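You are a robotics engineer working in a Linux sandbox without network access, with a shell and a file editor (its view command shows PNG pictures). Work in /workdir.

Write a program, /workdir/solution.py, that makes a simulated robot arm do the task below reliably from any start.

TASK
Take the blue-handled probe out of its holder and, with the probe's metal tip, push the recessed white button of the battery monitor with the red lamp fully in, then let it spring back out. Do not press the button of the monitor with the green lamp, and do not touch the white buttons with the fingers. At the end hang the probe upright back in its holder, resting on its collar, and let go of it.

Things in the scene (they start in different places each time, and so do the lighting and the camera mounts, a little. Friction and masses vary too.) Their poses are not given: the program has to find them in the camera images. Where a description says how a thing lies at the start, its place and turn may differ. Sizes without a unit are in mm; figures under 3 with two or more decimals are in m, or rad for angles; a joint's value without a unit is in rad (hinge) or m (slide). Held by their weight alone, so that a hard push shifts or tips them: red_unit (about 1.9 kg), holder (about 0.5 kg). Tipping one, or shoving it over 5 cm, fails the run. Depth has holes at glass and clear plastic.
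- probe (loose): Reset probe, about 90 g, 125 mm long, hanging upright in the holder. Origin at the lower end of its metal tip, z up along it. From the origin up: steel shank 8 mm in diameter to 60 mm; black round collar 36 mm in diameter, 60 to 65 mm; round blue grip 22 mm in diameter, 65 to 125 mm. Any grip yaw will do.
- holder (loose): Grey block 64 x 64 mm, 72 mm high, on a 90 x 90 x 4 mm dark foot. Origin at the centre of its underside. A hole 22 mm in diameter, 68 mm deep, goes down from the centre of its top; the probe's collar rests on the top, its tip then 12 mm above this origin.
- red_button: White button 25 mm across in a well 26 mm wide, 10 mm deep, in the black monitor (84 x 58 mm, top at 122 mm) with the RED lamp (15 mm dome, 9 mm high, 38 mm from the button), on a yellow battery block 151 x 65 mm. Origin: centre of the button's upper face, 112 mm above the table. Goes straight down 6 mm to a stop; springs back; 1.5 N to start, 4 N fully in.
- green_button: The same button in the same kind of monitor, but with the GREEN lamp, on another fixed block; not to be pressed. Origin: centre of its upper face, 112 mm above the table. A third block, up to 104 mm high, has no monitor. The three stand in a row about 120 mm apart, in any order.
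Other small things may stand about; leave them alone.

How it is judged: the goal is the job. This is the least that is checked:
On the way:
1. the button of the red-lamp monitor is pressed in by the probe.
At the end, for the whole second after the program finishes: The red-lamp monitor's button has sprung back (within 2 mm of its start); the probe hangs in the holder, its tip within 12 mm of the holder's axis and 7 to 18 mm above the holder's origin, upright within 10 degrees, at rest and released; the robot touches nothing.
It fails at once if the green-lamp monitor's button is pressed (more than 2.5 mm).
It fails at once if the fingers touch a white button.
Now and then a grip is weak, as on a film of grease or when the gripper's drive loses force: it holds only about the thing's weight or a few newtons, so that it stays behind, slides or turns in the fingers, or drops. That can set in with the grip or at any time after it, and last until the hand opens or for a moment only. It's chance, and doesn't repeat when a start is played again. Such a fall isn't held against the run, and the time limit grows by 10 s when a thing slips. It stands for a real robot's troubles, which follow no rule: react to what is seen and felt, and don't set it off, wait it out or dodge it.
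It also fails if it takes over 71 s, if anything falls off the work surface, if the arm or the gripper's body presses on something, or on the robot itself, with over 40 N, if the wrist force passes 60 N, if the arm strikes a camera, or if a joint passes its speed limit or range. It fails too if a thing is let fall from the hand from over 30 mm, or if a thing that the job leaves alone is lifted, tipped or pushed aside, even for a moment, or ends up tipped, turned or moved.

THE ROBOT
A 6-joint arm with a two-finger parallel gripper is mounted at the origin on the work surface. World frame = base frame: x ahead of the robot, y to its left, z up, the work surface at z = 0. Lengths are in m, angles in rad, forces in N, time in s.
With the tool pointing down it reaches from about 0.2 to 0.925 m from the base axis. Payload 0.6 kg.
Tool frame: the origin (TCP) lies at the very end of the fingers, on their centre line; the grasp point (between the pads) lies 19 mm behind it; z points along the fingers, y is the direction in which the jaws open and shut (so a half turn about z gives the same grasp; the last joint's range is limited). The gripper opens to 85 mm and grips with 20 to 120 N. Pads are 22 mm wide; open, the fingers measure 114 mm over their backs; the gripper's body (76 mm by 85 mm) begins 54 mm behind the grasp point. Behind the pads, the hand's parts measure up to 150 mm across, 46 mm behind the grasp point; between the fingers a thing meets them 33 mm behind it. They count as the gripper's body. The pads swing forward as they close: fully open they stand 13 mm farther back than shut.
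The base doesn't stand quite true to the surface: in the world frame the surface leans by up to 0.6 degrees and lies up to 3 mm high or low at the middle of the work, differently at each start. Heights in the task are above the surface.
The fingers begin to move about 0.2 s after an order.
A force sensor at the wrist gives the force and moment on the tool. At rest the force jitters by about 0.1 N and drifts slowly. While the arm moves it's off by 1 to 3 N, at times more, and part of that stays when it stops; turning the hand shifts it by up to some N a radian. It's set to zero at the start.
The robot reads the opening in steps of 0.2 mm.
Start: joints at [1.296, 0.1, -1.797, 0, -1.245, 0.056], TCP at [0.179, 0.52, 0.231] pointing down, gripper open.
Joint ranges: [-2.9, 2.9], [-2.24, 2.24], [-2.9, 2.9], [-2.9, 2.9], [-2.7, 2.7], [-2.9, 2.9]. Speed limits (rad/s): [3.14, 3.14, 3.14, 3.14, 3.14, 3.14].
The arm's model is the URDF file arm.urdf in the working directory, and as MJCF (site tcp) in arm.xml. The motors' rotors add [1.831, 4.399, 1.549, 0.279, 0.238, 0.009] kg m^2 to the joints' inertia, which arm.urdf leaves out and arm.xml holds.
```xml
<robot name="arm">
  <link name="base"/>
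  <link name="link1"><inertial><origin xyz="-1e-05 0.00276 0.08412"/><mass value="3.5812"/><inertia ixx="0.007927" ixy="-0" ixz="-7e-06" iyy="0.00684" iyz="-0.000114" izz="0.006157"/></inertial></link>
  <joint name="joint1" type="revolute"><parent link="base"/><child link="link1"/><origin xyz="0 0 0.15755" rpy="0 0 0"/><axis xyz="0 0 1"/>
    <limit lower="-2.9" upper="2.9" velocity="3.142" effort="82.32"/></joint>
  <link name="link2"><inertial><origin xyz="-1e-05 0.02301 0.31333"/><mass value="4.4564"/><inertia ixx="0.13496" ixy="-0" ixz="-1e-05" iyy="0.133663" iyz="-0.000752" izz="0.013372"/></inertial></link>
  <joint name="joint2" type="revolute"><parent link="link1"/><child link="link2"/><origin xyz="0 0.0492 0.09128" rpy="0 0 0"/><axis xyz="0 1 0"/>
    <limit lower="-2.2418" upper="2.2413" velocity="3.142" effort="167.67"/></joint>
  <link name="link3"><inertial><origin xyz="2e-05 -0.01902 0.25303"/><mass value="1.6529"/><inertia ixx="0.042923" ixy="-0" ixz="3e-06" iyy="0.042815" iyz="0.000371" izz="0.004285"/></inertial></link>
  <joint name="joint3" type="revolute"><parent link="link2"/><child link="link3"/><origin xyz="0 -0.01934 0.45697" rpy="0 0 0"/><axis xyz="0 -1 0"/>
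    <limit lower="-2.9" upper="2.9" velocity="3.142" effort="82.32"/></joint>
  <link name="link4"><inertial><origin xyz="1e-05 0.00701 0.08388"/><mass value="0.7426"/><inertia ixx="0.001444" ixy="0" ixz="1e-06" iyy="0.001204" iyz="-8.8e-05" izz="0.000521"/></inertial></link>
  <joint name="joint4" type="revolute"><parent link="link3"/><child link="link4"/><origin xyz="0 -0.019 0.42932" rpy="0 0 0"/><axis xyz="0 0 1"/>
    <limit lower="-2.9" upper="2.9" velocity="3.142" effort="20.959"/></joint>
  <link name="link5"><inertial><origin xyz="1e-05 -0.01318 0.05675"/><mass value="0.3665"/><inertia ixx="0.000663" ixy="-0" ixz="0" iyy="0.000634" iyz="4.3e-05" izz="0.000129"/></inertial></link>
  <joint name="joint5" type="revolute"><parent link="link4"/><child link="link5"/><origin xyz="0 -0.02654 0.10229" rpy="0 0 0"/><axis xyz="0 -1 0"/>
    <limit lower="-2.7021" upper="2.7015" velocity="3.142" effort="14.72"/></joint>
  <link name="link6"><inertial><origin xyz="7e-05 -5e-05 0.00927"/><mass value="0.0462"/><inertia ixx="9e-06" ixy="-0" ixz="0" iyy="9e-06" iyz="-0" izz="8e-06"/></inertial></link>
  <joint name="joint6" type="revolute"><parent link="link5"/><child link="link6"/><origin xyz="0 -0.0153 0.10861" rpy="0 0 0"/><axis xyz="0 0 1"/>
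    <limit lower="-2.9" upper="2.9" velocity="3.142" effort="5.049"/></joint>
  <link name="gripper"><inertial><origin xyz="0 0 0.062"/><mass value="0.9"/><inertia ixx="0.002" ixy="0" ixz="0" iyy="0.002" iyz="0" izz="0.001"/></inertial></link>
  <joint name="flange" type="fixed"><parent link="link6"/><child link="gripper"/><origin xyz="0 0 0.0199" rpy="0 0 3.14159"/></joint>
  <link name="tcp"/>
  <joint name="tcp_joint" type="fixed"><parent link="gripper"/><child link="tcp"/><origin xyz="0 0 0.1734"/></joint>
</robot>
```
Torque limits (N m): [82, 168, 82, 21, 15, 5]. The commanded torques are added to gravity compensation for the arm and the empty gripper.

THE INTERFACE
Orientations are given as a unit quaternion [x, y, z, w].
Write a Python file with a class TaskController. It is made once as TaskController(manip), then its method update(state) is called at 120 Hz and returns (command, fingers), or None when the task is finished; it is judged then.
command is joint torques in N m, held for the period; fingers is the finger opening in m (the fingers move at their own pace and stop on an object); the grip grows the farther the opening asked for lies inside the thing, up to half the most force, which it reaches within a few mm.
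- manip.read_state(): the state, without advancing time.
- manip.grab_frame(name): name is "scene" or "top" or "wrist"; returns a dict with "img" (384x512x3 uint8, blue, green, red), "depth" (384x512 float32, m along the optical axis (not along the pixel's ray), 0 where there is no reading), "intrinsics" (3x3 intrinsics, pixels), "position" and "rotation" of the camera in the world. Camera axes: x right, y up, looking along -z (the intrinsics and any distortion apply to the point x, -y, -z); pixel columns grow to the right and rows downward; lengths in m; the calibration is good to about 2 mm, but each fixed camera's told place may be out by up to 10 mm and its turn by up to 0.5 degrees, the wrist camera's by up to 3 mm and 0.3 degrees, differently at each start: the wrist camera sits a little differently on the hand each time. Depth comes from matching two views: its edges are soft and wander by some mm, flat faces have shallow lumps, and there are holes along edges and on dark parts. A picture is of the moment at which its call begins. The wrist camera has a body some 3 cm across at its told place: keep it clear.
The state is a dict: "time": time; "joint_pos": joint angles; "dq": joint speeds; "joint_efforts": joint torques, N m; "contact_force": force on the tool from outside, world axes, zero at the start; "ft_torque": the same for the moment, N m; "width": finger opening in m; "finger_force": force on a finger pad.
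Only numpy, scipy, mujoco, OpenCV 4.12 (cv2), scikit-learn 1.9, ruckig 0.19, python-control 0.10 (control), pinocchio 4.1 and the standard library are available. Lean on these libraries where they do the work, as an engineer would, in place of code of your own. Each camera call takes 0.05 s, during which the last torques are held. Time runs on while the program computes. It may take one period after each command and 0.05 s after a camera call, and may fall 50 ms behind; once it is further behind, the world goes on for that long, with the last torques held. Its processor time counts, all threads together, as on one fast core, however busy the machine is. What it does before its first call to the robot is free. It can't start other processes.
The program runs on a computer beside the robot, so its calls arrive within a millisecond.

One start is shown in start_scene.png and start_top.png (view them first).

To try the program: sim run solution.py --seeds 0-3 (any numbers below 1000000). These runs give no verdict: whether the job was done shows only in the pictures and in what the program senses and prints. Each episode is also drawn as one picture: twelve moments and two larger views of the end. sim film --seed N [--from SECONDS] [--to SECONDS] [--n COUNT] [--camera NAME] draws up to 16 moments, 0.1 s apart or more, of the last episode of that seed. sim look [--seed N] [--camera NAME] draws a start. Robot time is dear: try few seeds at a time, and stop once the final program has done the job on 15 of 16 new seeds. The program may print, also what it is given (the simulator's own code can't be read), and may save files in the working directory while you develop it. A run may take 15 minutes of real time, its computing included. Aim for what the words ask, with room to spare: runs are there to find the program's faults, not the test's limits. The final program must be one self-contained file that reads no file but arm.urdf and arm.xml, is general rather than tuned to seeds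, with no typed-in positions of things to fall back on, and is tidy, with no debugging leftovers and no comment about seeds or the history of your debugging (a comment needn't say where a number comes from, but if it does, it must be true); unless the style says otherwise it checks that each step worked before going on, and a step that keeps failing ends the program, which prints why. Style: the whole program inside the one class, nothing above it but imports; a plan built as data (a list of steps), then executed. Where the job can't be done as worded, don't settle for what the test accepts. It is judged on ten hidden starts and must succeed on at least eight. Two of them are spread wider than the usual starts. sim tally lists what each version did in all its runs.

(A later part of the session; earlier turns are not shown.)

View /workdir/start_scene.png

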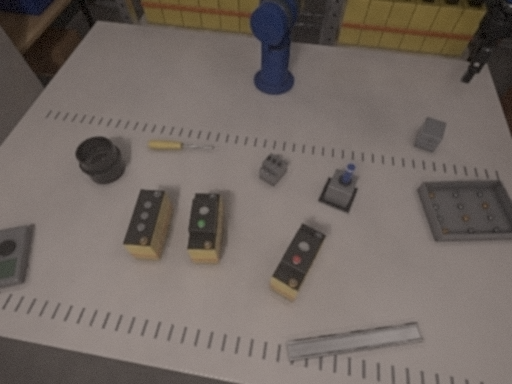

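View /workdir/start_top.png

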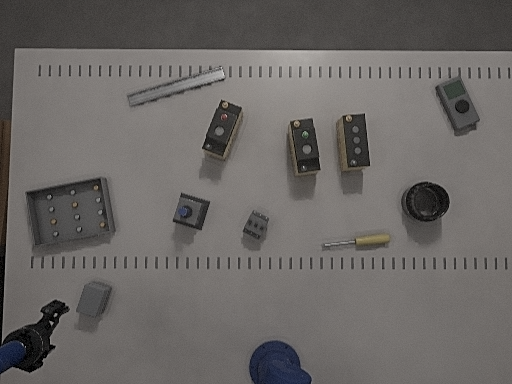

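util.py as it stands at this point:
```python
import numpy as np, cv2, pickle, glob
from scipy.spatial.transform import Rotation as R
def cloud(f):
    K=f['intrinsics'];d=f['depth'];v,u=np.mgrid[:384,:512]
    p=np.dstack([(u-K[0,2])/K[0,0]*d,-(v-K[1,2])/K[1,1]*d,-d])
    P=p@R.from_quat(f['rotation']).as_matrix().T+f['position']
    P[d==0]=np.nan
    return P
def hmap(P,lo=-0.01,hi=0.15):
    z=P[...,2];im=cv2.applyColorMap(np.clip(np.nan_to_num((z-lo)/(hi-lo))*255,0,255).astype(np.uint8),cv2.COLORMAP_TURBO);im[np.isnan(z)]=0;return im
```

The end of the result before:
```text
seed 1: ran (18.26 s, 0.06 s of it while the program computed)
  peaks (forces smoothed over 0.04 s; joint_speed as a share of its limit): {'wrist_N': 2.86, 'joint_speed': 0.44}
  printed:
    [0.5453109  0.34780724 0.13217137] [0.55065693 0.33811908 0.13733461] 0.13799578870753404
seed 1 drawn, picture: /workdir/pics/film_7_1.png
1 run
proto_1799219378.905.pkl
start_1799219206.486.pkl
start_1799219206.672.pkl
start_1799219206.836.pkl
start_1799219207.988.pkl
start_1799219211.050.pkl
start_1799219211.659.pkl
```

```bash
cd /workdir; python -c "import matplotlib" ; cat > t2.py <<'E'
from util import *
log,fr=pickle.load(open(sorted(glob.glob('data/proto*'))[-1],'rb'))
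ks=[k for k in fr if 'wrist' in k];print(ks)
t=[np.hstack([fr[k]['img'],hmap(cloud(fr[k]),0.05,0.25) if 'lift' not in k else hmap(cloud(fr[k]),0.12,0.3)]) for k in ks]
cv2.imwrite('m.png',np.vstack([np.hstack(t[i:i+2]) for i in range(0,8,2)]))
np.set_printoptions(precision=2,suppress=True,linewidth=200)
for l in log[::18]: print(f"{l['time']:.2f}",l['tag'],(l['pd']-l['p'])*1e3,(l['qd']-l['joint_pos'])*1e3,l['contact_force'],l['tau'],round(l['width']*1e3,1),round(l['finger_force'],1),round(l['p'][2]*1e3,1))
E
python t2.py
```

View /workdir/m.png

```text
['red_wrist', 'red2_wrist', 'blue_wrist', 'blue2_wrist', 'blue3_wrist', 'pre_wrist', 'closed_wrist', 'lifted_wrist']
0.00  [0. 0. 0.] [0. 0. 0. 0. 0. 0.] [0. 0. 0.] [ 0.06 -0.2   0.24  0.   -0.03 -0.  ] 85.3 0.0 230.4
0.15  [0. 0. 0.] [-0. -0.  0. -0.  0.  0.] [ 0.03 -0.   -0.04] [-0.05 -0.41 -0.2  -0.06 -0.   -0.  ] 85.3 0.0 230.4
0.40 go [ 0.06 -0.11 -0.01] [-0.16 -0.16 -0.19 -0.01  0.01  0.07] [-0.09  0.34  0.06] [-2.34 -6.24 -2.4  -0.08 -0.09  0.01] 84.9 0.0 230.4
0.55 go [ 0.24 -0.22 -0.07] [-0.52 -0.53 -0.71 -0.05  0.66  4.86] [-0.35  3.05  0.85] [ -7.51 -14.1   -6.2   -0.29   0.02   0.1 ] 84.9 0.0 229.8
0.70 go [ 0.16 -0.09 -0.03] [-0.29 -0.2  -0.27 -0.1   0.36  3.36] [-0.41  1.24 -1.68] [ -9.4  -11.32  -4.03  -0.36  -0.09   0.09] 84.9 0.0 227.6
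0.85 go [ 0.12 -0.06  0.04] [-0.2  -0.14 -0.06 -0.16  0.11  0.58] [-1.48 -0.93 -1.13] [-4.57  2.32  0.77 -0.22  0.1   0.05] 84.9 0.0 224.0
1.00 go [ 0.14 -0.16  0.02] [ -0.3   -0.07  -0.04  -0.29  -0.05 -10.66] [-0.84 -1.01  1.53] [-4.33  5.64  1.22 -0.28  0.19 -0.13] 84.9 0.0 220.3
1.15 go [ 0.13 -0.15  0.01] [-0.23  0.06  0.03 -0.36 -0.02 -6.4 ] [-3.33 -1.53 -2.28] [-3.79  7.55  1.51 -0.35  0.24 -0.13] 84.9 0.0 216.5
1.30 go [0.3  0.1  0.02] [-0.07  0.99  0.85 -0.09 -0.23 -2.53] [-2.55 -0.34  2.2 ] [-2.09 12.68  3.82 -0.3   0.24 -0.12] 84.9 0.0 212.8
1.45 go [0.42 0.15 0.19] [ 0.04  0.82  1.09  0.03 -0.19 -0.47] [ 0.13  1.2  -0.8 ] [-0.4  10.98  3.75 -0.26  0.18 -0.11] 84.9 0.0 208.8
1.60 go [0.16 0.1  0.08] [ 0.09  0.29  0.43  0.14 -0.11  0.85] [-3.41  2.4  -2.01] [ 2.17  5.96  2.74 -0.16  0.05 -0.08] 84.9 0.0 205.2
1.75 go [0.07 0.19 0.  ] [ 0.21  0.14  0.17  0.31 -0.04  2.53] [-2.53 -0.8  -0.95] [ 6.82 -7.84 -1.51  0.15 -0.09 -0.03] 84.9 0.0 202.0
1.90 go [ 0.02  0.23 -0.02] [ 0.24  0.03  0.03  0.39 -0.06  8.92] [-1.67 -1.09  0.77] [ 5.87 -9.8  -3.06  0.27 -0.08  0.09] 84.9 0.0 200.3
2.05 go [-0.02  0.18 -0.01] [ 0.14  0.    0.01  0.35 -0.13  5.43] [-2.82  0.22  0.13] [-1.23  2.17  1.1   0.05  0.1   0.08] 84.9 0.0 200.0
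2.20 go [-0.08  0.23 -0.  ] [ 0.22 -0.15 -0.14  0.35 -0.13  1.72] [-2.78  0.16 -0.23] [-0.51  1.82  0.92  0.19  0.08  0.08] 84.9 0.0 200.0
2.40 go [-0.04  0.23  0.  ] [ 0.24 -0.09 -0.06  0.35 -0.12  0.37] [-3.22  0.11  0.03] [-0.18  6.07  2.71  0.21  0.11  0.08] 84.9 0.0 200.0
2.55 go [-0.08  0.58  0.01] [ 0.9   0.12  0.17  0.28 -0.79  0.33] [-3.99  0.33 -0.7 ] [ 1.45 14.42  5.76  0.34 -0.06  0.08] 84.9 0.0 200.0
2.70 go [-0.09  0.29 -0.01] [ 0.42  0.01 -0.    0.12 -0.43  0.23] [-2.46 -0.81  0.88] [ 0.67 -1.46 -0.45  0.35 -0.27  0.08] 84.9 0.0 200.0
2.85 go [ 0.03  0.04 -0.02] [ 0.08  0.1   0.09 -0.01 -0.05 -0.  ] [-1.65  0.03  0.07] [ 0.59 -8.87 -3.74  0.34 -0.25  0.08] 84.9 0.0 200.0
3.00 go [ 0.01 -0.   -0.02] [ 0.    0.04  0.   -0.01  0.04 -0.14] [-3.19  0.09 -0.01] [ 0.82  2.26  0.98  0.27 -0.2   0.08] 84.9 0.0 200.0
3.15 go [-0.02 -0.01  0.04] [-0.03 -0.15 -0.1  -0.    0.06 -0.14] [-3.01  0.07 -0.02] [ 0.92  1.18  1.16  0.28 -0.1   0.08] 84.9 0.0 200.0
3.35 go [-0.24  0.07  0.09] [ 0.08 -0.73 -0.71 -0.01  0.21  0.23] [-3.3  -0.94 -0.31] [ 4.96 -6.64 -2.31  0.42 -0.15  0.1 ] 84.9 0.0 199.9
3.50 go [-0.19 -0.   -0.12] [ 0.01 -0.76 -1.15 -0.07  1.15  1.54] [-3.1  -1.21 -0.32] [ 8.74 -8.02 -3.35  0.54  0.16  0.15] 84.9 0.0 199.7
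3.65 go [-0.03 -0.01 -0.05] [ 0.03 -0.26 -0.42 -0.08  0.54  3.13] [-2.36 -0.83 -2.15] [ 7.05 -2.75 -0.9   0.47  0.16  0.19] 84.9 0.0 198.5
3.80 go [0.   0.04 0.01] [ 0.12 -0.08 -0.08 -0.12  0.14  2.84] [-1.42 -0.37  0.06] [2.5  2.01 0.73 0.28 0.09 0.2 ] 84.9 0.0 196.7
3.95 go [-0.04  0.06 -0.04] [ 0.18  0.04 -0.05 -0.12 -0.02  1.26] [-5.16 -0.61 -3.75] [1.15 3.36 0.79 0.19 0.13 0.19] 84.9 0.0 195.0
4.10 go [0.45 0.26 0.06] [ 0.14  1.06  1.31 -0.12 -0.3   0.3 ] [-3.49  0.28 -0.1 ] [1.24 7.77 3.08 0.2  0.12 0.19] 84.9 0.0 193.2
4.25 go [ 0.03 -0.08  0.08] [-0.07  0.47  0.7  -0.15 -1.13 -0.48] [-2.99 -0.52 -0.81] [-4.32  1.83  0.86 -0.02 -0.32  0.15] 84.9 0.0 191.5
4.40 go [-0.   -0.1   0.05] [-0.05  0.11  0.22 -0.17 -0.55 -2.33] [-3.4   1.89  1.25] [-5.3  -2.18 -1.07 -0.11 -0.22  0.1 ] 84.9 0.0 190.4
4.55 go [ 0.04 -0.06  0.01] [-0.06  0.06  0.09 -0.14 -0.16 -3.24] [-2.38  0.83  0.17] [-2.17  0.03 -0.18 -0.07 -0.18  0.07] 84.9 0.0 190.0
4.70 go [ 0.06 -0.12 -0.01] [-0.17 -0.01 -0.03 -0.12 -0.02 -3.02] [-2.94 -0.03 -0.09] [ 1.19  2.29  0.7   0.04 -0.18  0.06] 84.9 0.0 190.0
4.85 go [ 0.06 -0.15 -0.01] [-0.2  -0.06 -0.1  -0.12  0.   -3.03] [-2.76  0.17 -0.02] [ 0.83  2.38  0.39  0.05 -0.13  0.03] 84.9 0.0 190.0
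5.05 go [ 0.54 -0.36  0.  ] [-0.96  0.06  0.06 -0.15  0.67 -6.24] [-4.68  0.19  0.2 ] [-5.83 14.13  3.78 -0.29  0.43 -0.1 ] 84.9 0.0 189.2
5.20 go [ 0.33 -0.11  0.06] [-0.41 -0.09 -0.01 -0.12  0.68 -6.77] [-3.57  0.17  0.39] [-1.77  5.45  2.13 -0.13  0.18 -0.12] 84.9 0.0 182.0
5.35 go [ 0.11 -0.05 -0.01] [-0.12  0.01 -0.02 -0.1   0.24 -2.46] [-2.13 -1.23 -0.17] [ 2.88 -9.04 -2.44  0.02 -0.03 -0.09] 84.9 0.0 172.8
5.50 go [ 0.12 -0.05 -0.07] [-0.12  0.18  0.1  -0.11  0.14  0.33] [-2.67 -0.29 -0.05] [-0.44  0.6   0.21 -0.15  0.1  -0.08] 84.9 0.0 170.1
5.65 go [-0.04 -0.04  0.  ] [ 0.04 -0.08 -0.11 -0.12 -0.03  0.63] [-3.06  0.04 -0.03] [-1.06  1.76  0.93 -0.2   0.14 -0.08] 84.9 0.0 170.0
5.85 go [-0.13  0.06 -0.01] [ 0.24 -0.09 -0.15 -0.11 -0.03  0.63] [-3.   -0.12 -0.01] [-0.77  1.63  0.8  -0.2   0.13 -0.07] 84.9 0.0 170.0
6.00 go [-0.12  0.05 -0.01] [ 0.23 -0.09 -0.15 -0.12 -0.04 -1.35] [-3.63 -0.5   0.25] [-0.43  2.14  0.66 -0.24  0.14 -0.16] 84.9 0.0 170.0
6.15 go [-0.12  0.05 -0.01] [ 0.23 -0.09 -0.15 -0.12 -0.05 -4.07] [-2.42  0.22 -0.2 ] [ 0.12  1.35  0.52 -0.23  0.09 -0.23] 84.9 0.0 170.0
6.30 go [-0.13  0.05 -0.01] [ 0.23 -0.09 -0.15 -0.12 -0.05 -4.25] [-1.98 -0.29 -0.55] [ 0.32  1.1   0.33 -0.2   0.08 -0.23] 84.9 0.0 170.0
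6.45 go [-0.13  0.05 -0.01] [ 0.23 -0.09 -0.15 -0.12 -0.05 -1.85] [-1.26 -0.42 -0.57] [ 0.58  0.84 -0.07 -0.23  0.08 -0.23] 84.9 0.0 170.0
6.60 go [-0.12  0.05 -0.01] [ 0.23 -0.09 -0.15 -0.12 -0.05 -0.56] [-1.47 -0.32 -0.56] [ 0.59  0.92  0.12 -0.28  0.08 -0.23] 84.9 0.0 170.0
6.75 go [-0.1   0.01 -0.01] [ 0.16 -0.09 -0.15 -0.12 -0.05 -0.  ] [-0.54 -0.43  0.29] [ 0.86  0.47 -0.05 -0.32  0.05 -0.2 ] 84.9 0.0 170.0
6.90 go [-0.06 -0.05 -0.01] [ 0.03 -0.09 -0.15 -0.1  -0.05  2.5 ] [-0.48 -0.38 -0.37] [ 0.71 -0.97 -0.01 -0.3   0.07 -0.11] 84.9 0.0 170.0
7.05 go [-0.05 -0.07 -0.01] [-0.01 -0.09 -0.15 -0.1  -0.05  4.68] [-0.05 -0.32 -0.12] [ 1.1   0.27 -0.34 -0.33  0.03 -0.07] 84.9 0.0 170.0
7.20 go [-0.05 -0.07 -0.01] [-0.03 -0.09 -0.15 -0.04 -0.05  4.62] [-0.37 -0.36 -0.07] [ 1.03  0.64 -0.73 -0.3   0.04 -0.04] 84.9 0.0 170.0
7.35 go [-0.06 -0.07 -0.01] [-0.02 -0.09 -0.15 -0.03 -0.05  4.62] [-0.39 -0.41 -0.04] [ 0.59 -0.16 -0.69 -0.34  0.01 -0.  ] 84.9 0.0 170.0
7.55 go [-0.06 -0.06 -0.01] [-0.02 -0.09 -0.15  0.01 -0.05  8.25] [-0.6  -0.61 -0.  ] [ 0.73 -1.36 -0.63 -0.29 -0.04  0.15] 84.9 0.0 170.0
7.70 go [-0.05 -0.04  0.  ] [-0.02 -0.09 -0.11  0.04 -0.05  7.37] [-0.86 -0.68  0.29] [ 0.81 -0.88 -0.8  -0.31 -0.05  0.22] 84.9 0.0 170.0
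7.85 go [-0.02 -0.02  0.04] [-0.02 -0.1  -0.05  0.04 -0.04  5.85] [-1.91  0.38 -0.19] [ 0.72 -1.49 -0.88 -0.32 -0.02  0.23] 84.9 0.0 170.0
8.00 go [-0.02 -0.02  0.04] [-0.02 -0.09 -0.03  0.04 -0.05  2.69] [-2.01  0.01  0.49] [ 1.15 -1.2  -0.83 -0.28 -0.04  0.23] 84.9 0.0 170.0
8.15 go [-0.01 -0.02  0.05] [-0.03 -0.09 -0.03  0.04 -0.05  0.84] [-1.51 -0.94  0.13] [ 0.84 -1.37 -0.59 -0.25 -0.07  0.23] 84.9 0.0 170.0
8.30 go [-0.01 -0.01  0.06] [-0.03 -0.09 -0.01  0.04 -0.05  0.22] [-3.1   0.61  0.72] [ 0.88 -1.92 -0.91 -0.23 -0.09  0.21] 84.9 0.0 169.9
8.45 go [-0.01 -0.01  0.05] [-0.03 -0.08 -0.01  0.04 -0.05 -1.8 ] [-2.21  0.07 -0.31] [ 0.64 -1.52 -0.92 -0.23 -0.08  0.13] 84.9 0.0 170.0
8.60 go [-0.   -0.01  0.05] [-0.03 -0.08 -0.    0.04 -0.05 -4.43] [-3.13  0.44 -0.24] [ 0.6  -1.5  -0.72 -0.27 -0.09  0.07] 84.9 0.0 170.0
8.75 down [ 0.07  0.04 -0.17] [-0.03  0.25 -0.02  0.05  0.37 -4.63] [-2.83  0.1   0.47] [ 0.62  5.9  -2.66 -0.22  0.44  0.05] 84.9 0.0 169.8
8.90 down [ 0.17  0.11 -0.39] [-0.03  0.77  0.23  0.05  0.52 -4.63] [-3.5  -0.56 -0.68] [ 0.19  4.84 -1.65 -0.22  0.31  0.01] 84.9 0.0 157.4
9.05 down [ 0.04  0.02 -0.22] [-0.03  0.34 -0.01  0.04  0.3  -4.63] [-1.94 -0.   -0.42] [ 0.29  3.63 -1.3  -0.23  0.21 -0.03] 84.9 0.0 134.9
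9.20 down [ 0.03  0.01 -0.03] [-0.03  0.06  0.02  0.05  0.1  -4.63] [-2.17  0.37  0.85] [ 0.07  2.49 -0.84 -0.21  0.19 -0.07] 84.9 0.0 112.2
9.35 down [0.04 0.02 0.07] [-0.02 -0.05  0.09  0.04 -0.03 -2.93] [-3.26 -0.4  -0.95] [ 0.33 -5.31  1.75 -0.29 -0.19 -0.08] 84.9 0.0 94.6
9.50 down [-0.04 -0.04 -0.07] [-0.03  0.07 -0.06  0.04 -0.03 -0.95] [-2.83 -0.02 -0.13] [ 0.4   2.16 -0.84 -0.21  0.12 -0.08] 84.9 0.0 93.1
9.65 down [ 0.   -0.01  0.04] [-0.03 -0.05  0.03  0.05 -0.08 -0.29] [-2.77 -0.05  0.09] [ 0.44  1.88 -1.04 -0.15  0.1  -0.08] 84.9 0.0 93.0
9.85 close [-0.01 -0.01  0.07] [-0.03 -0.06  0.09  0.05 -0.24 -0.17] [-2.98  0.01  0.14] [ 0.37  1.56 -0.32 -0.2   0.08 -0.08] 84.9 0.0 92.9
10.00 close [-0.01 -0.02  0.07] [-0.03 -0.05  0.08  0.05 -0.24 -0.17] [-2.84  0.05 -0.04] [ 0.48  1.46 -0.59 -0.17  0.03 -0.08] 81.5 0.0 92.9
10.15 close [-0.01 -0.01  0.08] [-0.03 -0.06  0.09  0.05 -0.24 -0.18] [-2.86  0.01  0.12] [ 0.22  1.69 -0.87 -0.2  -0.01 -0.08] 61.0 0.0 92.9
10.30 close [-0.01 -0.01  0.07] [-0.03 -0.06  0.09  0.05 -0.24 -0.18] [-2.83 -0.02  0.1 ] [ 0.41  1.31 -0.32 -0.15 -0.04 -0.09] 38.2 0.0 92.9
10.45 close [-0.16 -0.1  -0.12] [-0.04  0.03 -0.2   0.15 -0.21  0.28] [-1.91  0.46  1.5 ] [-0.25  1.99 -0.88 -0.1  -0.09 -0.08] 20.7 58.9 93.1
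10.60 close [-0.15 -0.09 -0.11] [-0.05  0.02 -0.2   0.15 -0.17  0.34] [-2.29  0.36  2.7 ] [-0.26  2.24 -1.17 -0.07 -0.13 -0.08] 20.7 59.0 93.1
10.75 close [-0.15 -0.09 -0.11] [-0.05  0.02 -0.2   0.15 -0.17  0.34] [-2.29  0.46  2.74] [-0.22  1.72 -1.31 -0.05 -0.16 -0.07] 20.7 59.0 93.1
10.90 close [-0.15 -0.09 -0.11] [-0.05  0.02 -0.2   0.15 -0.18  0.34] [-2.3   0.38  2.75] [-0.07  1.69 -1.73 -0.02 -0.22 -0.07] 20.7 59.0 93.1
11.05 close [-0.15 -0.09 -0.11] [-0.05  0.02 -0.2   0.15 -0.18  0.34] [-2.32  0.45  2.69] [-0.61  2.27 -1.6   0.02 -0.22 -0.07] 20.7 59.0 93.1
11.20 close [-0.15 -0.09 -0.11] [-0.05  0.02 -0.21  0.15 -0.17  0.34] [-2.18  0.41  2.64] [-0.34  1.96 -2.12  0.04 -0.33 -0.06] 20.7 59.0 93.1
11.40 lift [0.77 0.53 1.28] [-0.04 -0.96  1.46  0.11 -0.13  0.34] [-2.55 -0.23 -3.51] [ -0.12 -12.68   4.88  -0.05  -0.61  -0.06] 20.7 58.8 95.0
11.55 lift [0.54 0.37 0.8 ] [-0.05 -0.5   1.02  0.12  0.08  0.34] [-3.18 -0.58 -0.26] [-0.07 -2.98  1.81  0.02 -0.18 -0.06] 20.7 58.8 115.1
11.70 lift [0.18 0.12 0.29] [-0.05 -0.19  0.35  0.12  0.03  0.34] [-3.48 -0.04 -2.33] [-0.29 -2.75  1.84  0.05 -0.17 -0.06] 20.7 58.8 138.1
11.85 lift [0.04 0.03 0.05] [-0.05 -0.02  0.09  0.12  0.03  0.34] [-3.6  -0.03 -0.17] [-0.72 -2.98  2.    0.05 -0.15 -0.05] 20.7 58.8 160.8
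12.00 lift [0.02 0.01 0.03] [-0.05 -0.    0.07  0.11 -0.03  0.34] [-1.9  -0.9  -1.91] [-0.43 -3.57  1.97  0.09 -0.23 -0.05] 20.7 58.8 183.3
12.15 lift [0.02 0.01 0.01] [-0.05  0.02  0.05  0.12  0.    0.34] [-2.58  0.2  -1.69] [-0.84 -3.73  2.01  0.1  -0.2  -0.04] 20.7 58.8 205.9
12.30 lift [-0.04 -0.03 -0.14] [-0.05  0.09 -0.15  0.12  0.07  0.34] [-2.23 -0.01  0.45] [-0.69  3.18 -1.88  0.16  0.34 -0.04] 20.7 58.8 226.2
12.45 lift [0.05 0.03 0.1 ] [-0.05 -0.07  0.13  0.11 -0.01  0.34] [-2.94 -0.13 -1.25] [-1.06 -2.83  1.62  0.16 -0.12 -0.04] 20.7 58.8 229.9
12.60 lift [ 0.01  0.01 -0.03] [-0.05  0.02 -0.03  0.11  0.09  0.34] [-2.97 -0.02 -1.06] [-0.47 -3.32  1.43  0.2  -0.15 -0.03] 20.7 58.8 230.0
12.90 lift [-0.2  -0.13 -0.51] [-0.04  0.16 -0.79  0.12  0.43  0.34] [-2.39  0.3  -0.89] [-0.88  2.08 -1.87  0.26  0.4  -0.03] 20.7 58.8 230.3
13.05 lift [ 0.02  0.03 -0.68] [-0.03  0.69 -0.46  0.11  0.89  0.34] [-3.26  0.53 -0.16] [-0.71  4.33 -1.24  0.22  0.39 -0.03] 20.7 58.8 218.9
13.20 lift [ 0.01  0.   -0.29] [-0.03  0.28 -0.2   0.05  0.41  0.34] [-2.99  0.29 -0.33] [-0.85  2.23 -0.29  0.25  0.18 -0.03] 20.7 58.8 196.2
13.35 lift [ 0.01 -0.01 -0.12] [-0.02  0.12 -0.07  0.01  0.16  0.34] [-2.23 -0.28 -1.56] [-0.98  1.48  0.12  0.22  0.19 -0.02] 20.7 58.8 173.5
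13.50 lift [0.02 0.   0.  ] [-0.01  0.01  0.01  0.    0.02  0.34] [-3.46  0.25 -1.13] [-0.97  1.29 -0.17  0.25  0.2  -0.02] 20.7 58.8 150.9
13.65 lift [ 0.01  0.01 -0.03] [ 0.    0.05  0.01 -0.01  0.05  0.34] [-2.14 -0.1  -1.77] [-0.77  3.13 -0.4   0.27  0.15 -0.01] 20.7 58.8 128.4
13.80 lift [0.03 0.02 0.07] [ 0.01 -0.06  0.07 -0.02 -0.05  0.34] [-2.45 -0.88 -2.61] [-1.02 -5.34  2.1   0.21 -0.25 -0.01] 20.7 58.8 107.6
13.95 seat [-0.07 -0.02 -0.1 ] [ 0.04  0.06 -0.12 -0.01  0.02  0.34] [-3.02  0.21 -1.35] [-1.    2.07 -0.79  0.28  0.2  -0.01] 20.7 58.8 103.1
14.10 seat [-0.01  0.02  0.01] [ 0.03  0.02  0.04 -0.01 -0.06  0.34] [-2.95  0.22 -0.97] [-1.03  1.93 -0.27  0.23  0.18 -0.01] 20.7 58.8 101.2
14.25 seat [0.02 0.04 0.06] [ 0.03 -0.05  0.05 -0.01 -0.    0.34] [-2.82 -0.15 -0.71] [-0.3   1.31 -0.29  0.26  0.18 -0.  ] 20.7 58.8 98.9
14.40 seat [-0.02  0.01 -0.02] [ 0.03  0.02 -0.   -0.01 -0.02  0.34] [-3.04  0.1  -1.  ] [-0.76  2.12 -0.55  0.23  0.17 -0.  ] 20.7 58.8 96.7
14.55 seat [0.   0.03 0.01] [ 0.04 -0.01  0.01 -0.01  0.01  0.34] [-3.06  0.24 -1.41] [-0.66  1.45 -0.55  0.25  0.16  0.  ] 20.7 58.8 94.4
14.70 seat [-0.12 -0.05 -0.04] [ 0.03 -0.05 -0.15  0.   -0.18  0.34] [-2.62  0.4   1.94] [-0.69  1.82 -0.93  0.2   0.06  0.  ] 20.7 59.0 93.1
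14.85 seat [-0.12 -0.05 -0.04] [ 0.03 -0.05 -0.14  0.01 -0.18  0.34] [-2.76  0.38  1.92] [-0.49  1.12 -0.39  0.28  0.09  0.01] 20.7 59.0 93.1
15.00 open [-0.12 -0.05 -0.04] [ 0.03 -0.05 -0.14  0.01 -0.18  0.34] [-2.66  0.34  1.84] [-0.3   1.5  -0.84  0.25  0.03  0.01] 20.7 59.0 93.1
15.15 open [-0.1  -0.05 -0.01] [ 0.03 -0.06 -0.1  -0.   -0.21  0.34] [-2.39  0.44 -0.55] [-0.51  1.2  -0.92  0.25 -0.02  0.01] 21.3 28.9 93.1
15.30 open [0.   0.03 0.1 ] [ 0.04 -0.09  0.09 -0.   -0.16  0.34] [-2.96  0.25 -0.26] [-0.53  0.72 -0.33  0.25 -0.01  0.02] 42.6 0.0 93.0
15.45 open [-0.    0.02  0.09] [ 0.04 -0.08  0.08 -0.   -0.16  0.34] [-2.75  0.08 -0.14] [-0.44  0.44 -0.61  0.28 -0.03  0.02] 64.8 0.0 93.0
15.60 open [-0.01  0.02  0.08] [ 0.04 -0.08  0.07  0.   -0.17  0.34] [-2.78  0.09 -0.02] [-0.25 -0.13 -0.36  0.28 -0.11  0.03] 84.4 0.0 93.0
15.75 open [-0.01  0.02  0.08] [ 0.04 -0.08  0.07 -0.   -0.16  0.34] [-2.85  0.17 -0.15] [-0.07 -0.44 -0.36  0.24 -0.1   0.03] 84.9 0.0 93.0
15.90 open [-0.01  0.02  0.09] [ 0.03 -0.08  0.08  0.   -0.16  0.34] [-2.77  0.09 -0.17] [-0.52 -0.32 -0.04  0.28 -0.16  0.03] 84.9 0.0 93.0
16.05 open [0.24 0.19 0.53] [ 0.04 -0.4   0.59 -0.01 -0.31  0.34] [-3.13 -0.2  -1.43] [ -0.23 -10.02   3.     0.23  -0.65   0.03] 84.9 0.0 94.7
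16.20 open [0.1  0.09 0.23] [ 0.04 -0.16  0.27 -0.   -0.13  0.34] [-3.63  0.44  0.16] [ 0.2  -1.75  0.94  0.28 -0.18  0.04] 84.9 0.0 113.2
16.35 open [0.05 0.06 0.14] [ 0.04 -0.1   0.15 -0.01 -0.08  0.34] [-3.45 -0.33 -0.13] [-0.14 -2.17  1.09  0.25 -0.19  0.04] 84.9 0.0 135.8
16.50 open [0.01 0.03 0.06] [ 0.03 -0.04  0.07 -0.01 -0.04  0.34] [-3.17 -0.28 -0.43] [ 0.53 -1.46  1.18  0.29 -0.22  0.04] 84.9 0.0 158.4
16.65 open [-0.01  0.02 -0.  ] [ 0.04  0.01  0.   -0.01  0.01  0.34] [-2.97 -0.28 -0.03] [-0.25 -1.83  1.    0.21 -0.15  0.05] 84.9 0.0 181.0
16.80 open [-0.02  0.01 -0.07] [ 0.03  0.06 -0.06 -0.    0.05  0.34] [-2.73  0.07  0.95] [ 0.18  3.37 -1.89  0.3   0.25  0.05] 84.9 0.0 198.4
```

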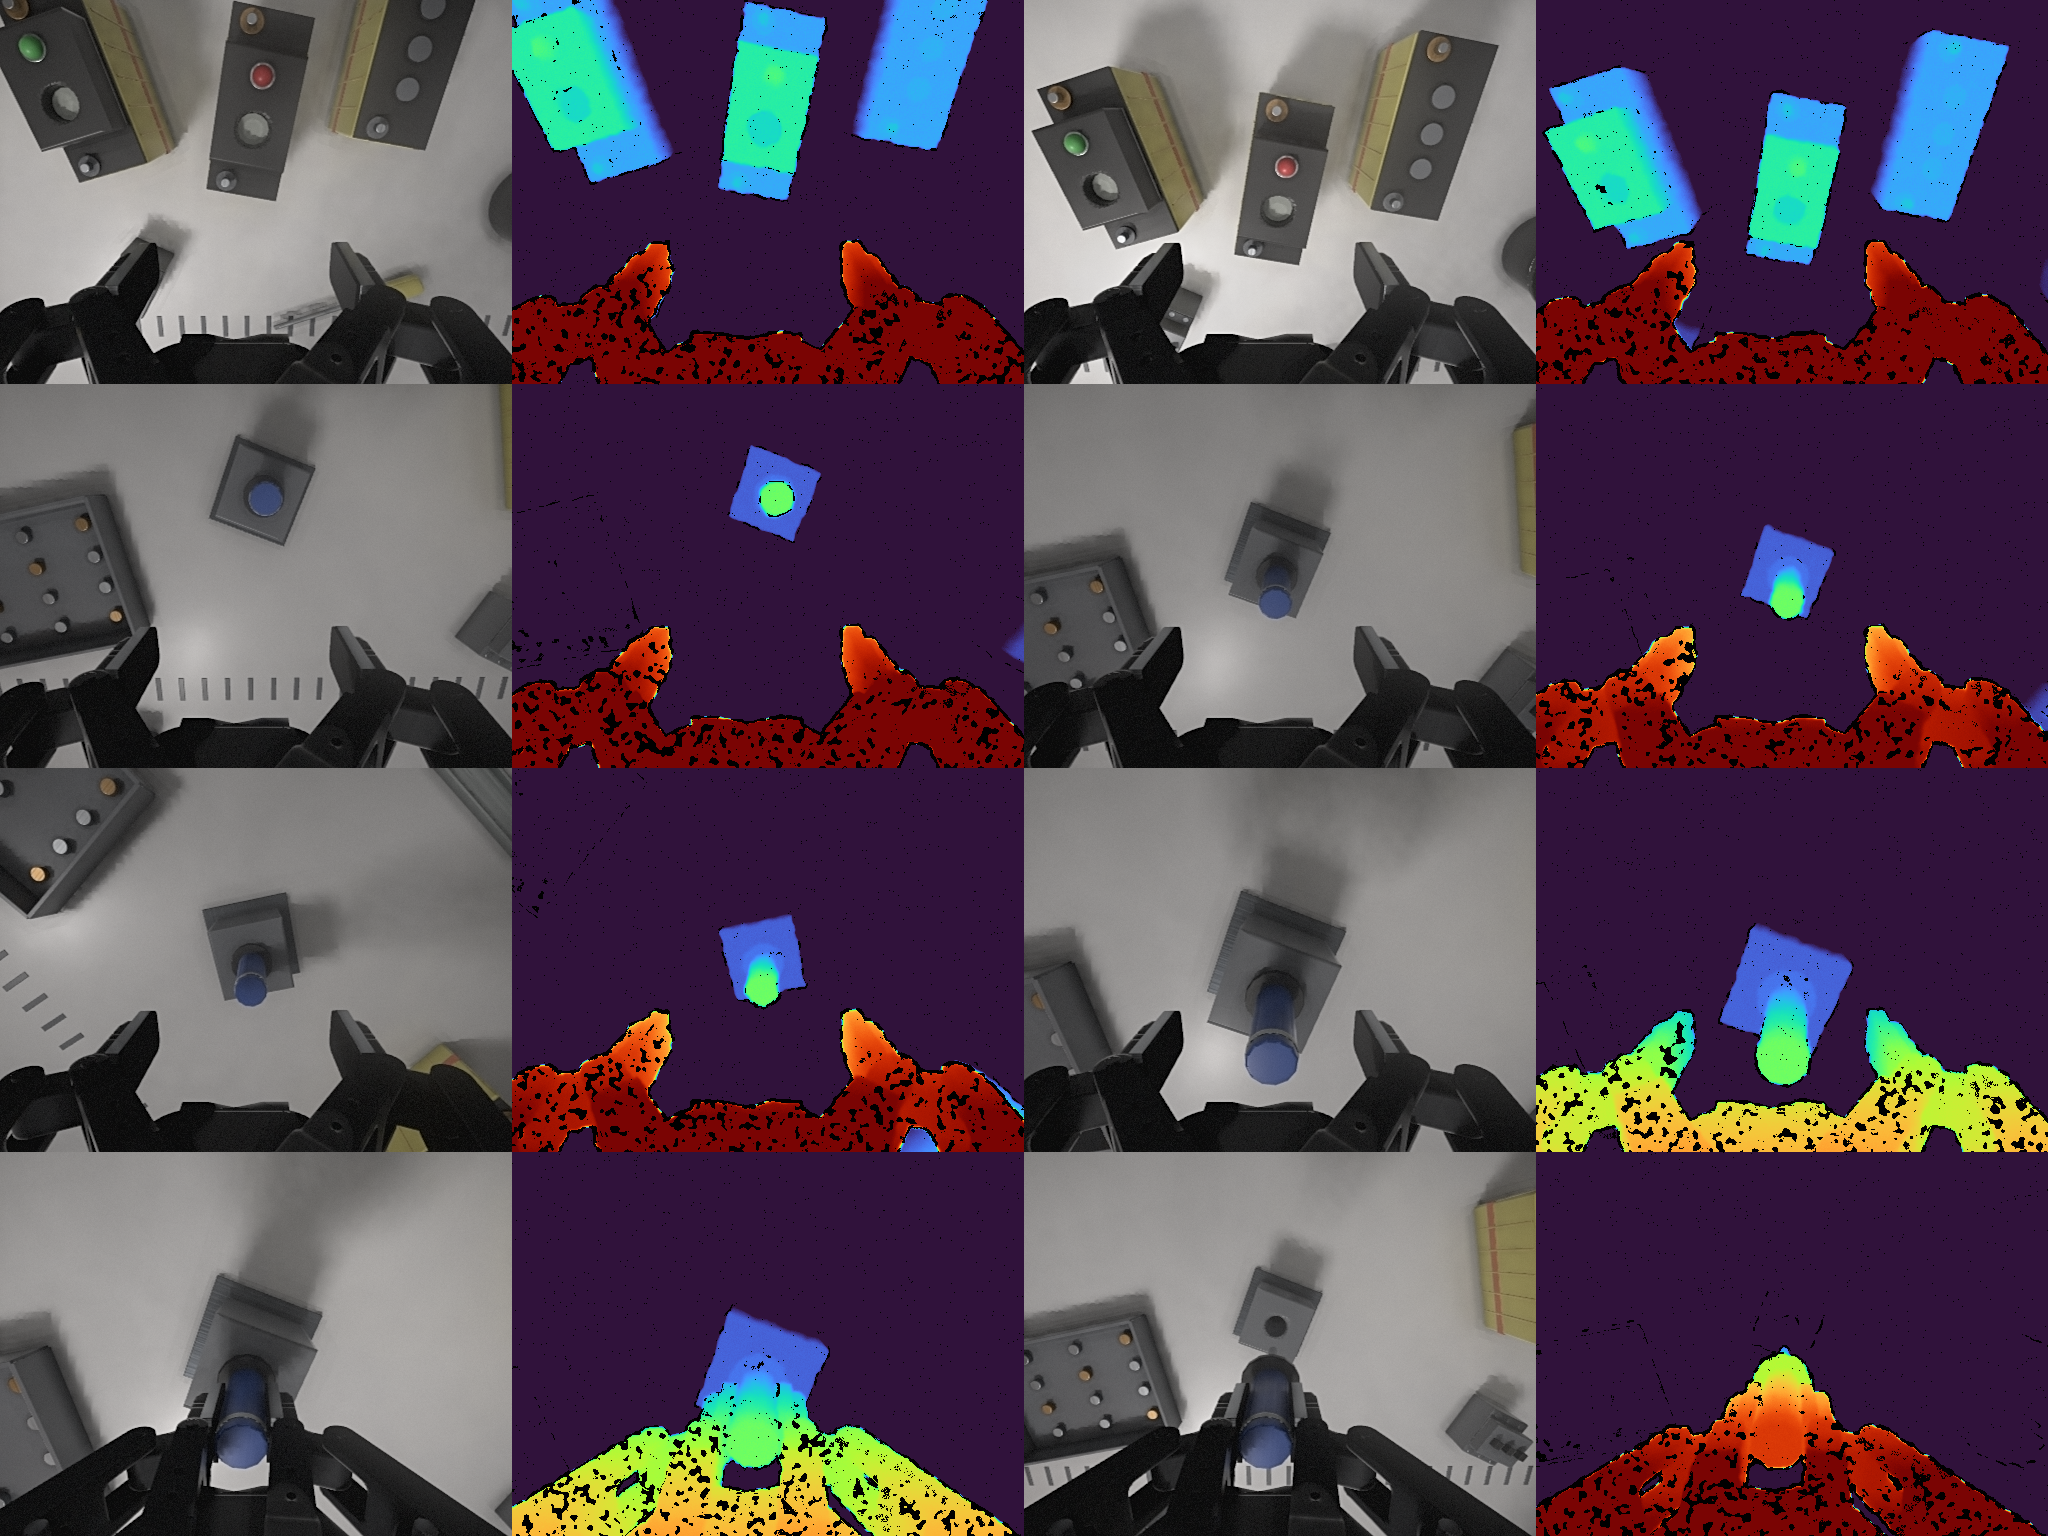

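```bash
cd /workdir; cat > t3.py <<'E'
from util import *
import matplotlib; matplotlib.use('Agg'); import matplotlib.pyplot as plt, pinocchio as pin
log,fr=pickle.load(open(sorted(glob.glob('data/proto*'))[-1],'rb'))
m=pin.buildModelFromUrdf('arm.urdf');D=m.createData()
def fk(q): pin.framesForwardKinematics(m,D,q);M=D.oMf[m.getFrameId('tcp')];return M.translation.copy(),M.rotation.copy()
fig,ax=plt.subplots(3,4,figsize=(20,15))
for i,k in enumerate(['pre_wrist','closed_wrist','lifted_wrist']):
    f=fr[k];p,Rt=fk(f['st']['joint_pos']);P=(cloud(f)-p)@Rt*1e3
    b,g,r=cv2.split(cv2.GaussianBlur(f['img'],(3,3),0).astype(float));sc=(b-np.maximum(g,r))/(b+g+r+30)
    ax[i,0].imshow(f['img'][170:340,190:320,::-1]**1.0/180);ax[i,1].imshow(sc[170:340,190:320],vmin=0,vmax=.2)
    s=(abs(P[...,1])<5)&(P[...,2]<90)&(abs(P[...,0])<40)
    ax[i,2].scatter(P[s][:,0],-P[s][:,2],c=sc[s]>0.05,s=3);ax[i,2].axis('equal');ax[i,2].grid()
    s=(sc>0.05)&np.isfinite(P[...,0])
    ax[i,3].scatter(P[s][:,0],P[s][:,1],c=P[s][:,2],s=3);ax[i,3].axis('equal');ax[i,3].grid()
plt.tight_layout();plt.savefig('m.png',dpi=85)
for k in ['blue_wrist','blue2_wrist','blue3_wrist','pre_wrist','lifted_wrist']:
    f=fr[k];P=cloud(f);b,g,r=cv2.split(f['img'].astype(float));sc=(b-np.maximum(g,r))/(b+g+r+30)
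    s=(sc>.05)&np.isfinite(P[...,0]);z=np.percentile(P[s][:,2],80);c=P[s&(P[...,2]>z-.003)]
    h=(abs(P[...,2]-0.074)<0.004)&(np.linalg.norm(P[...,:2]-c.mean(0)[:2],axis=2)<.06)
    t=(abs(P[...,2])<0.01)&(np.linalg.norm(P[...,:2]-c.mean(0)[:2],axis=2)<.15)
    print(k,c.mean(0).round(4),cv2.minAreaRect((P[h][:,:2]*1e3).astype('f')),np.median(P[h][:,2]),np.median(P[t][:,2]))
for k in ['red_wrist','red2_wrist']:
    P=cloud(fr[k]);z=P[...,2];c=np.array([.6,-.085])
    s=np.linalg.norm(P[...,:2]-c,axis=2)<.05;print(np.histogram(z[s]*1e3,np.arange(100,136,1))[0])
E
python t3.py
```

View /workdir/m.png

```text
blue_wrist [0.5507 0.3381 0.1374] ((550.6366577148438, 339.1929016113281), (63.01337432861328, 62.50319290161133), 69.11764526367188) 0.07227297058574056 5.780782067477119e-07
blue2_wrist [0.5517 0.3376 0.1376] ((547.151123046875, 340.21533203125), (62.33019256591797, 71.74725341796875), 69.21351623535156) 0.07256387815881207 2.1439851965787682e-05
blue3_wrist [0.5497 0.3368 0.1375] ((549.08544921875, 336.9486999511719), (65.49579620361328, 62.82672119140625), 69.63248443603516) 0.0725775092164497 0.00011076104831159173
pre_wrist [0.5519 0.3376 0.1381] ((539.4407348632812, 329.8948974609375), (88.53823852539062, 79.45926666259766), 69.23402404785156) 0.07292538638853056 0.0003131795531492454
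lifted_wrist [0.552  0.3404 0.2753] ((550.148193359375, 338.634765625), (64.22894287109375, 64.78160095214844), 70.66471862792969) 0.07211109283871303 -0.00042067443848270436
[  15   11    7   12    8   14   10   18   10   35   85  278  432  160
   68   66   68   84   82  100  335 1816 3352 1515  198   62   49   53
   61   75   65   19    5    0    0]
[  16   16   13   10   18    9   19   24   15   14   30   98  345  186
   74   45   59   74  110   92  199 1068 2778 1527  204   50   46   41
   47   66   59   19    2    0    0]
Clipping input data to the valid range for imshow with RGB data ([0..1] for floats or [0..255] for integers). Got range [0.0..1.1444444444444444].
Clipping input data to the valid range for imshow with RGB data ([0..1] for floats or [0..255] for integers). Got range [0.0..1.238888888888889].
Clipping input data to the valid range for imshow with RGB data ([0..1] for floats or [0..255] for integers). Got range [0.0..1.2222222222222223].
```

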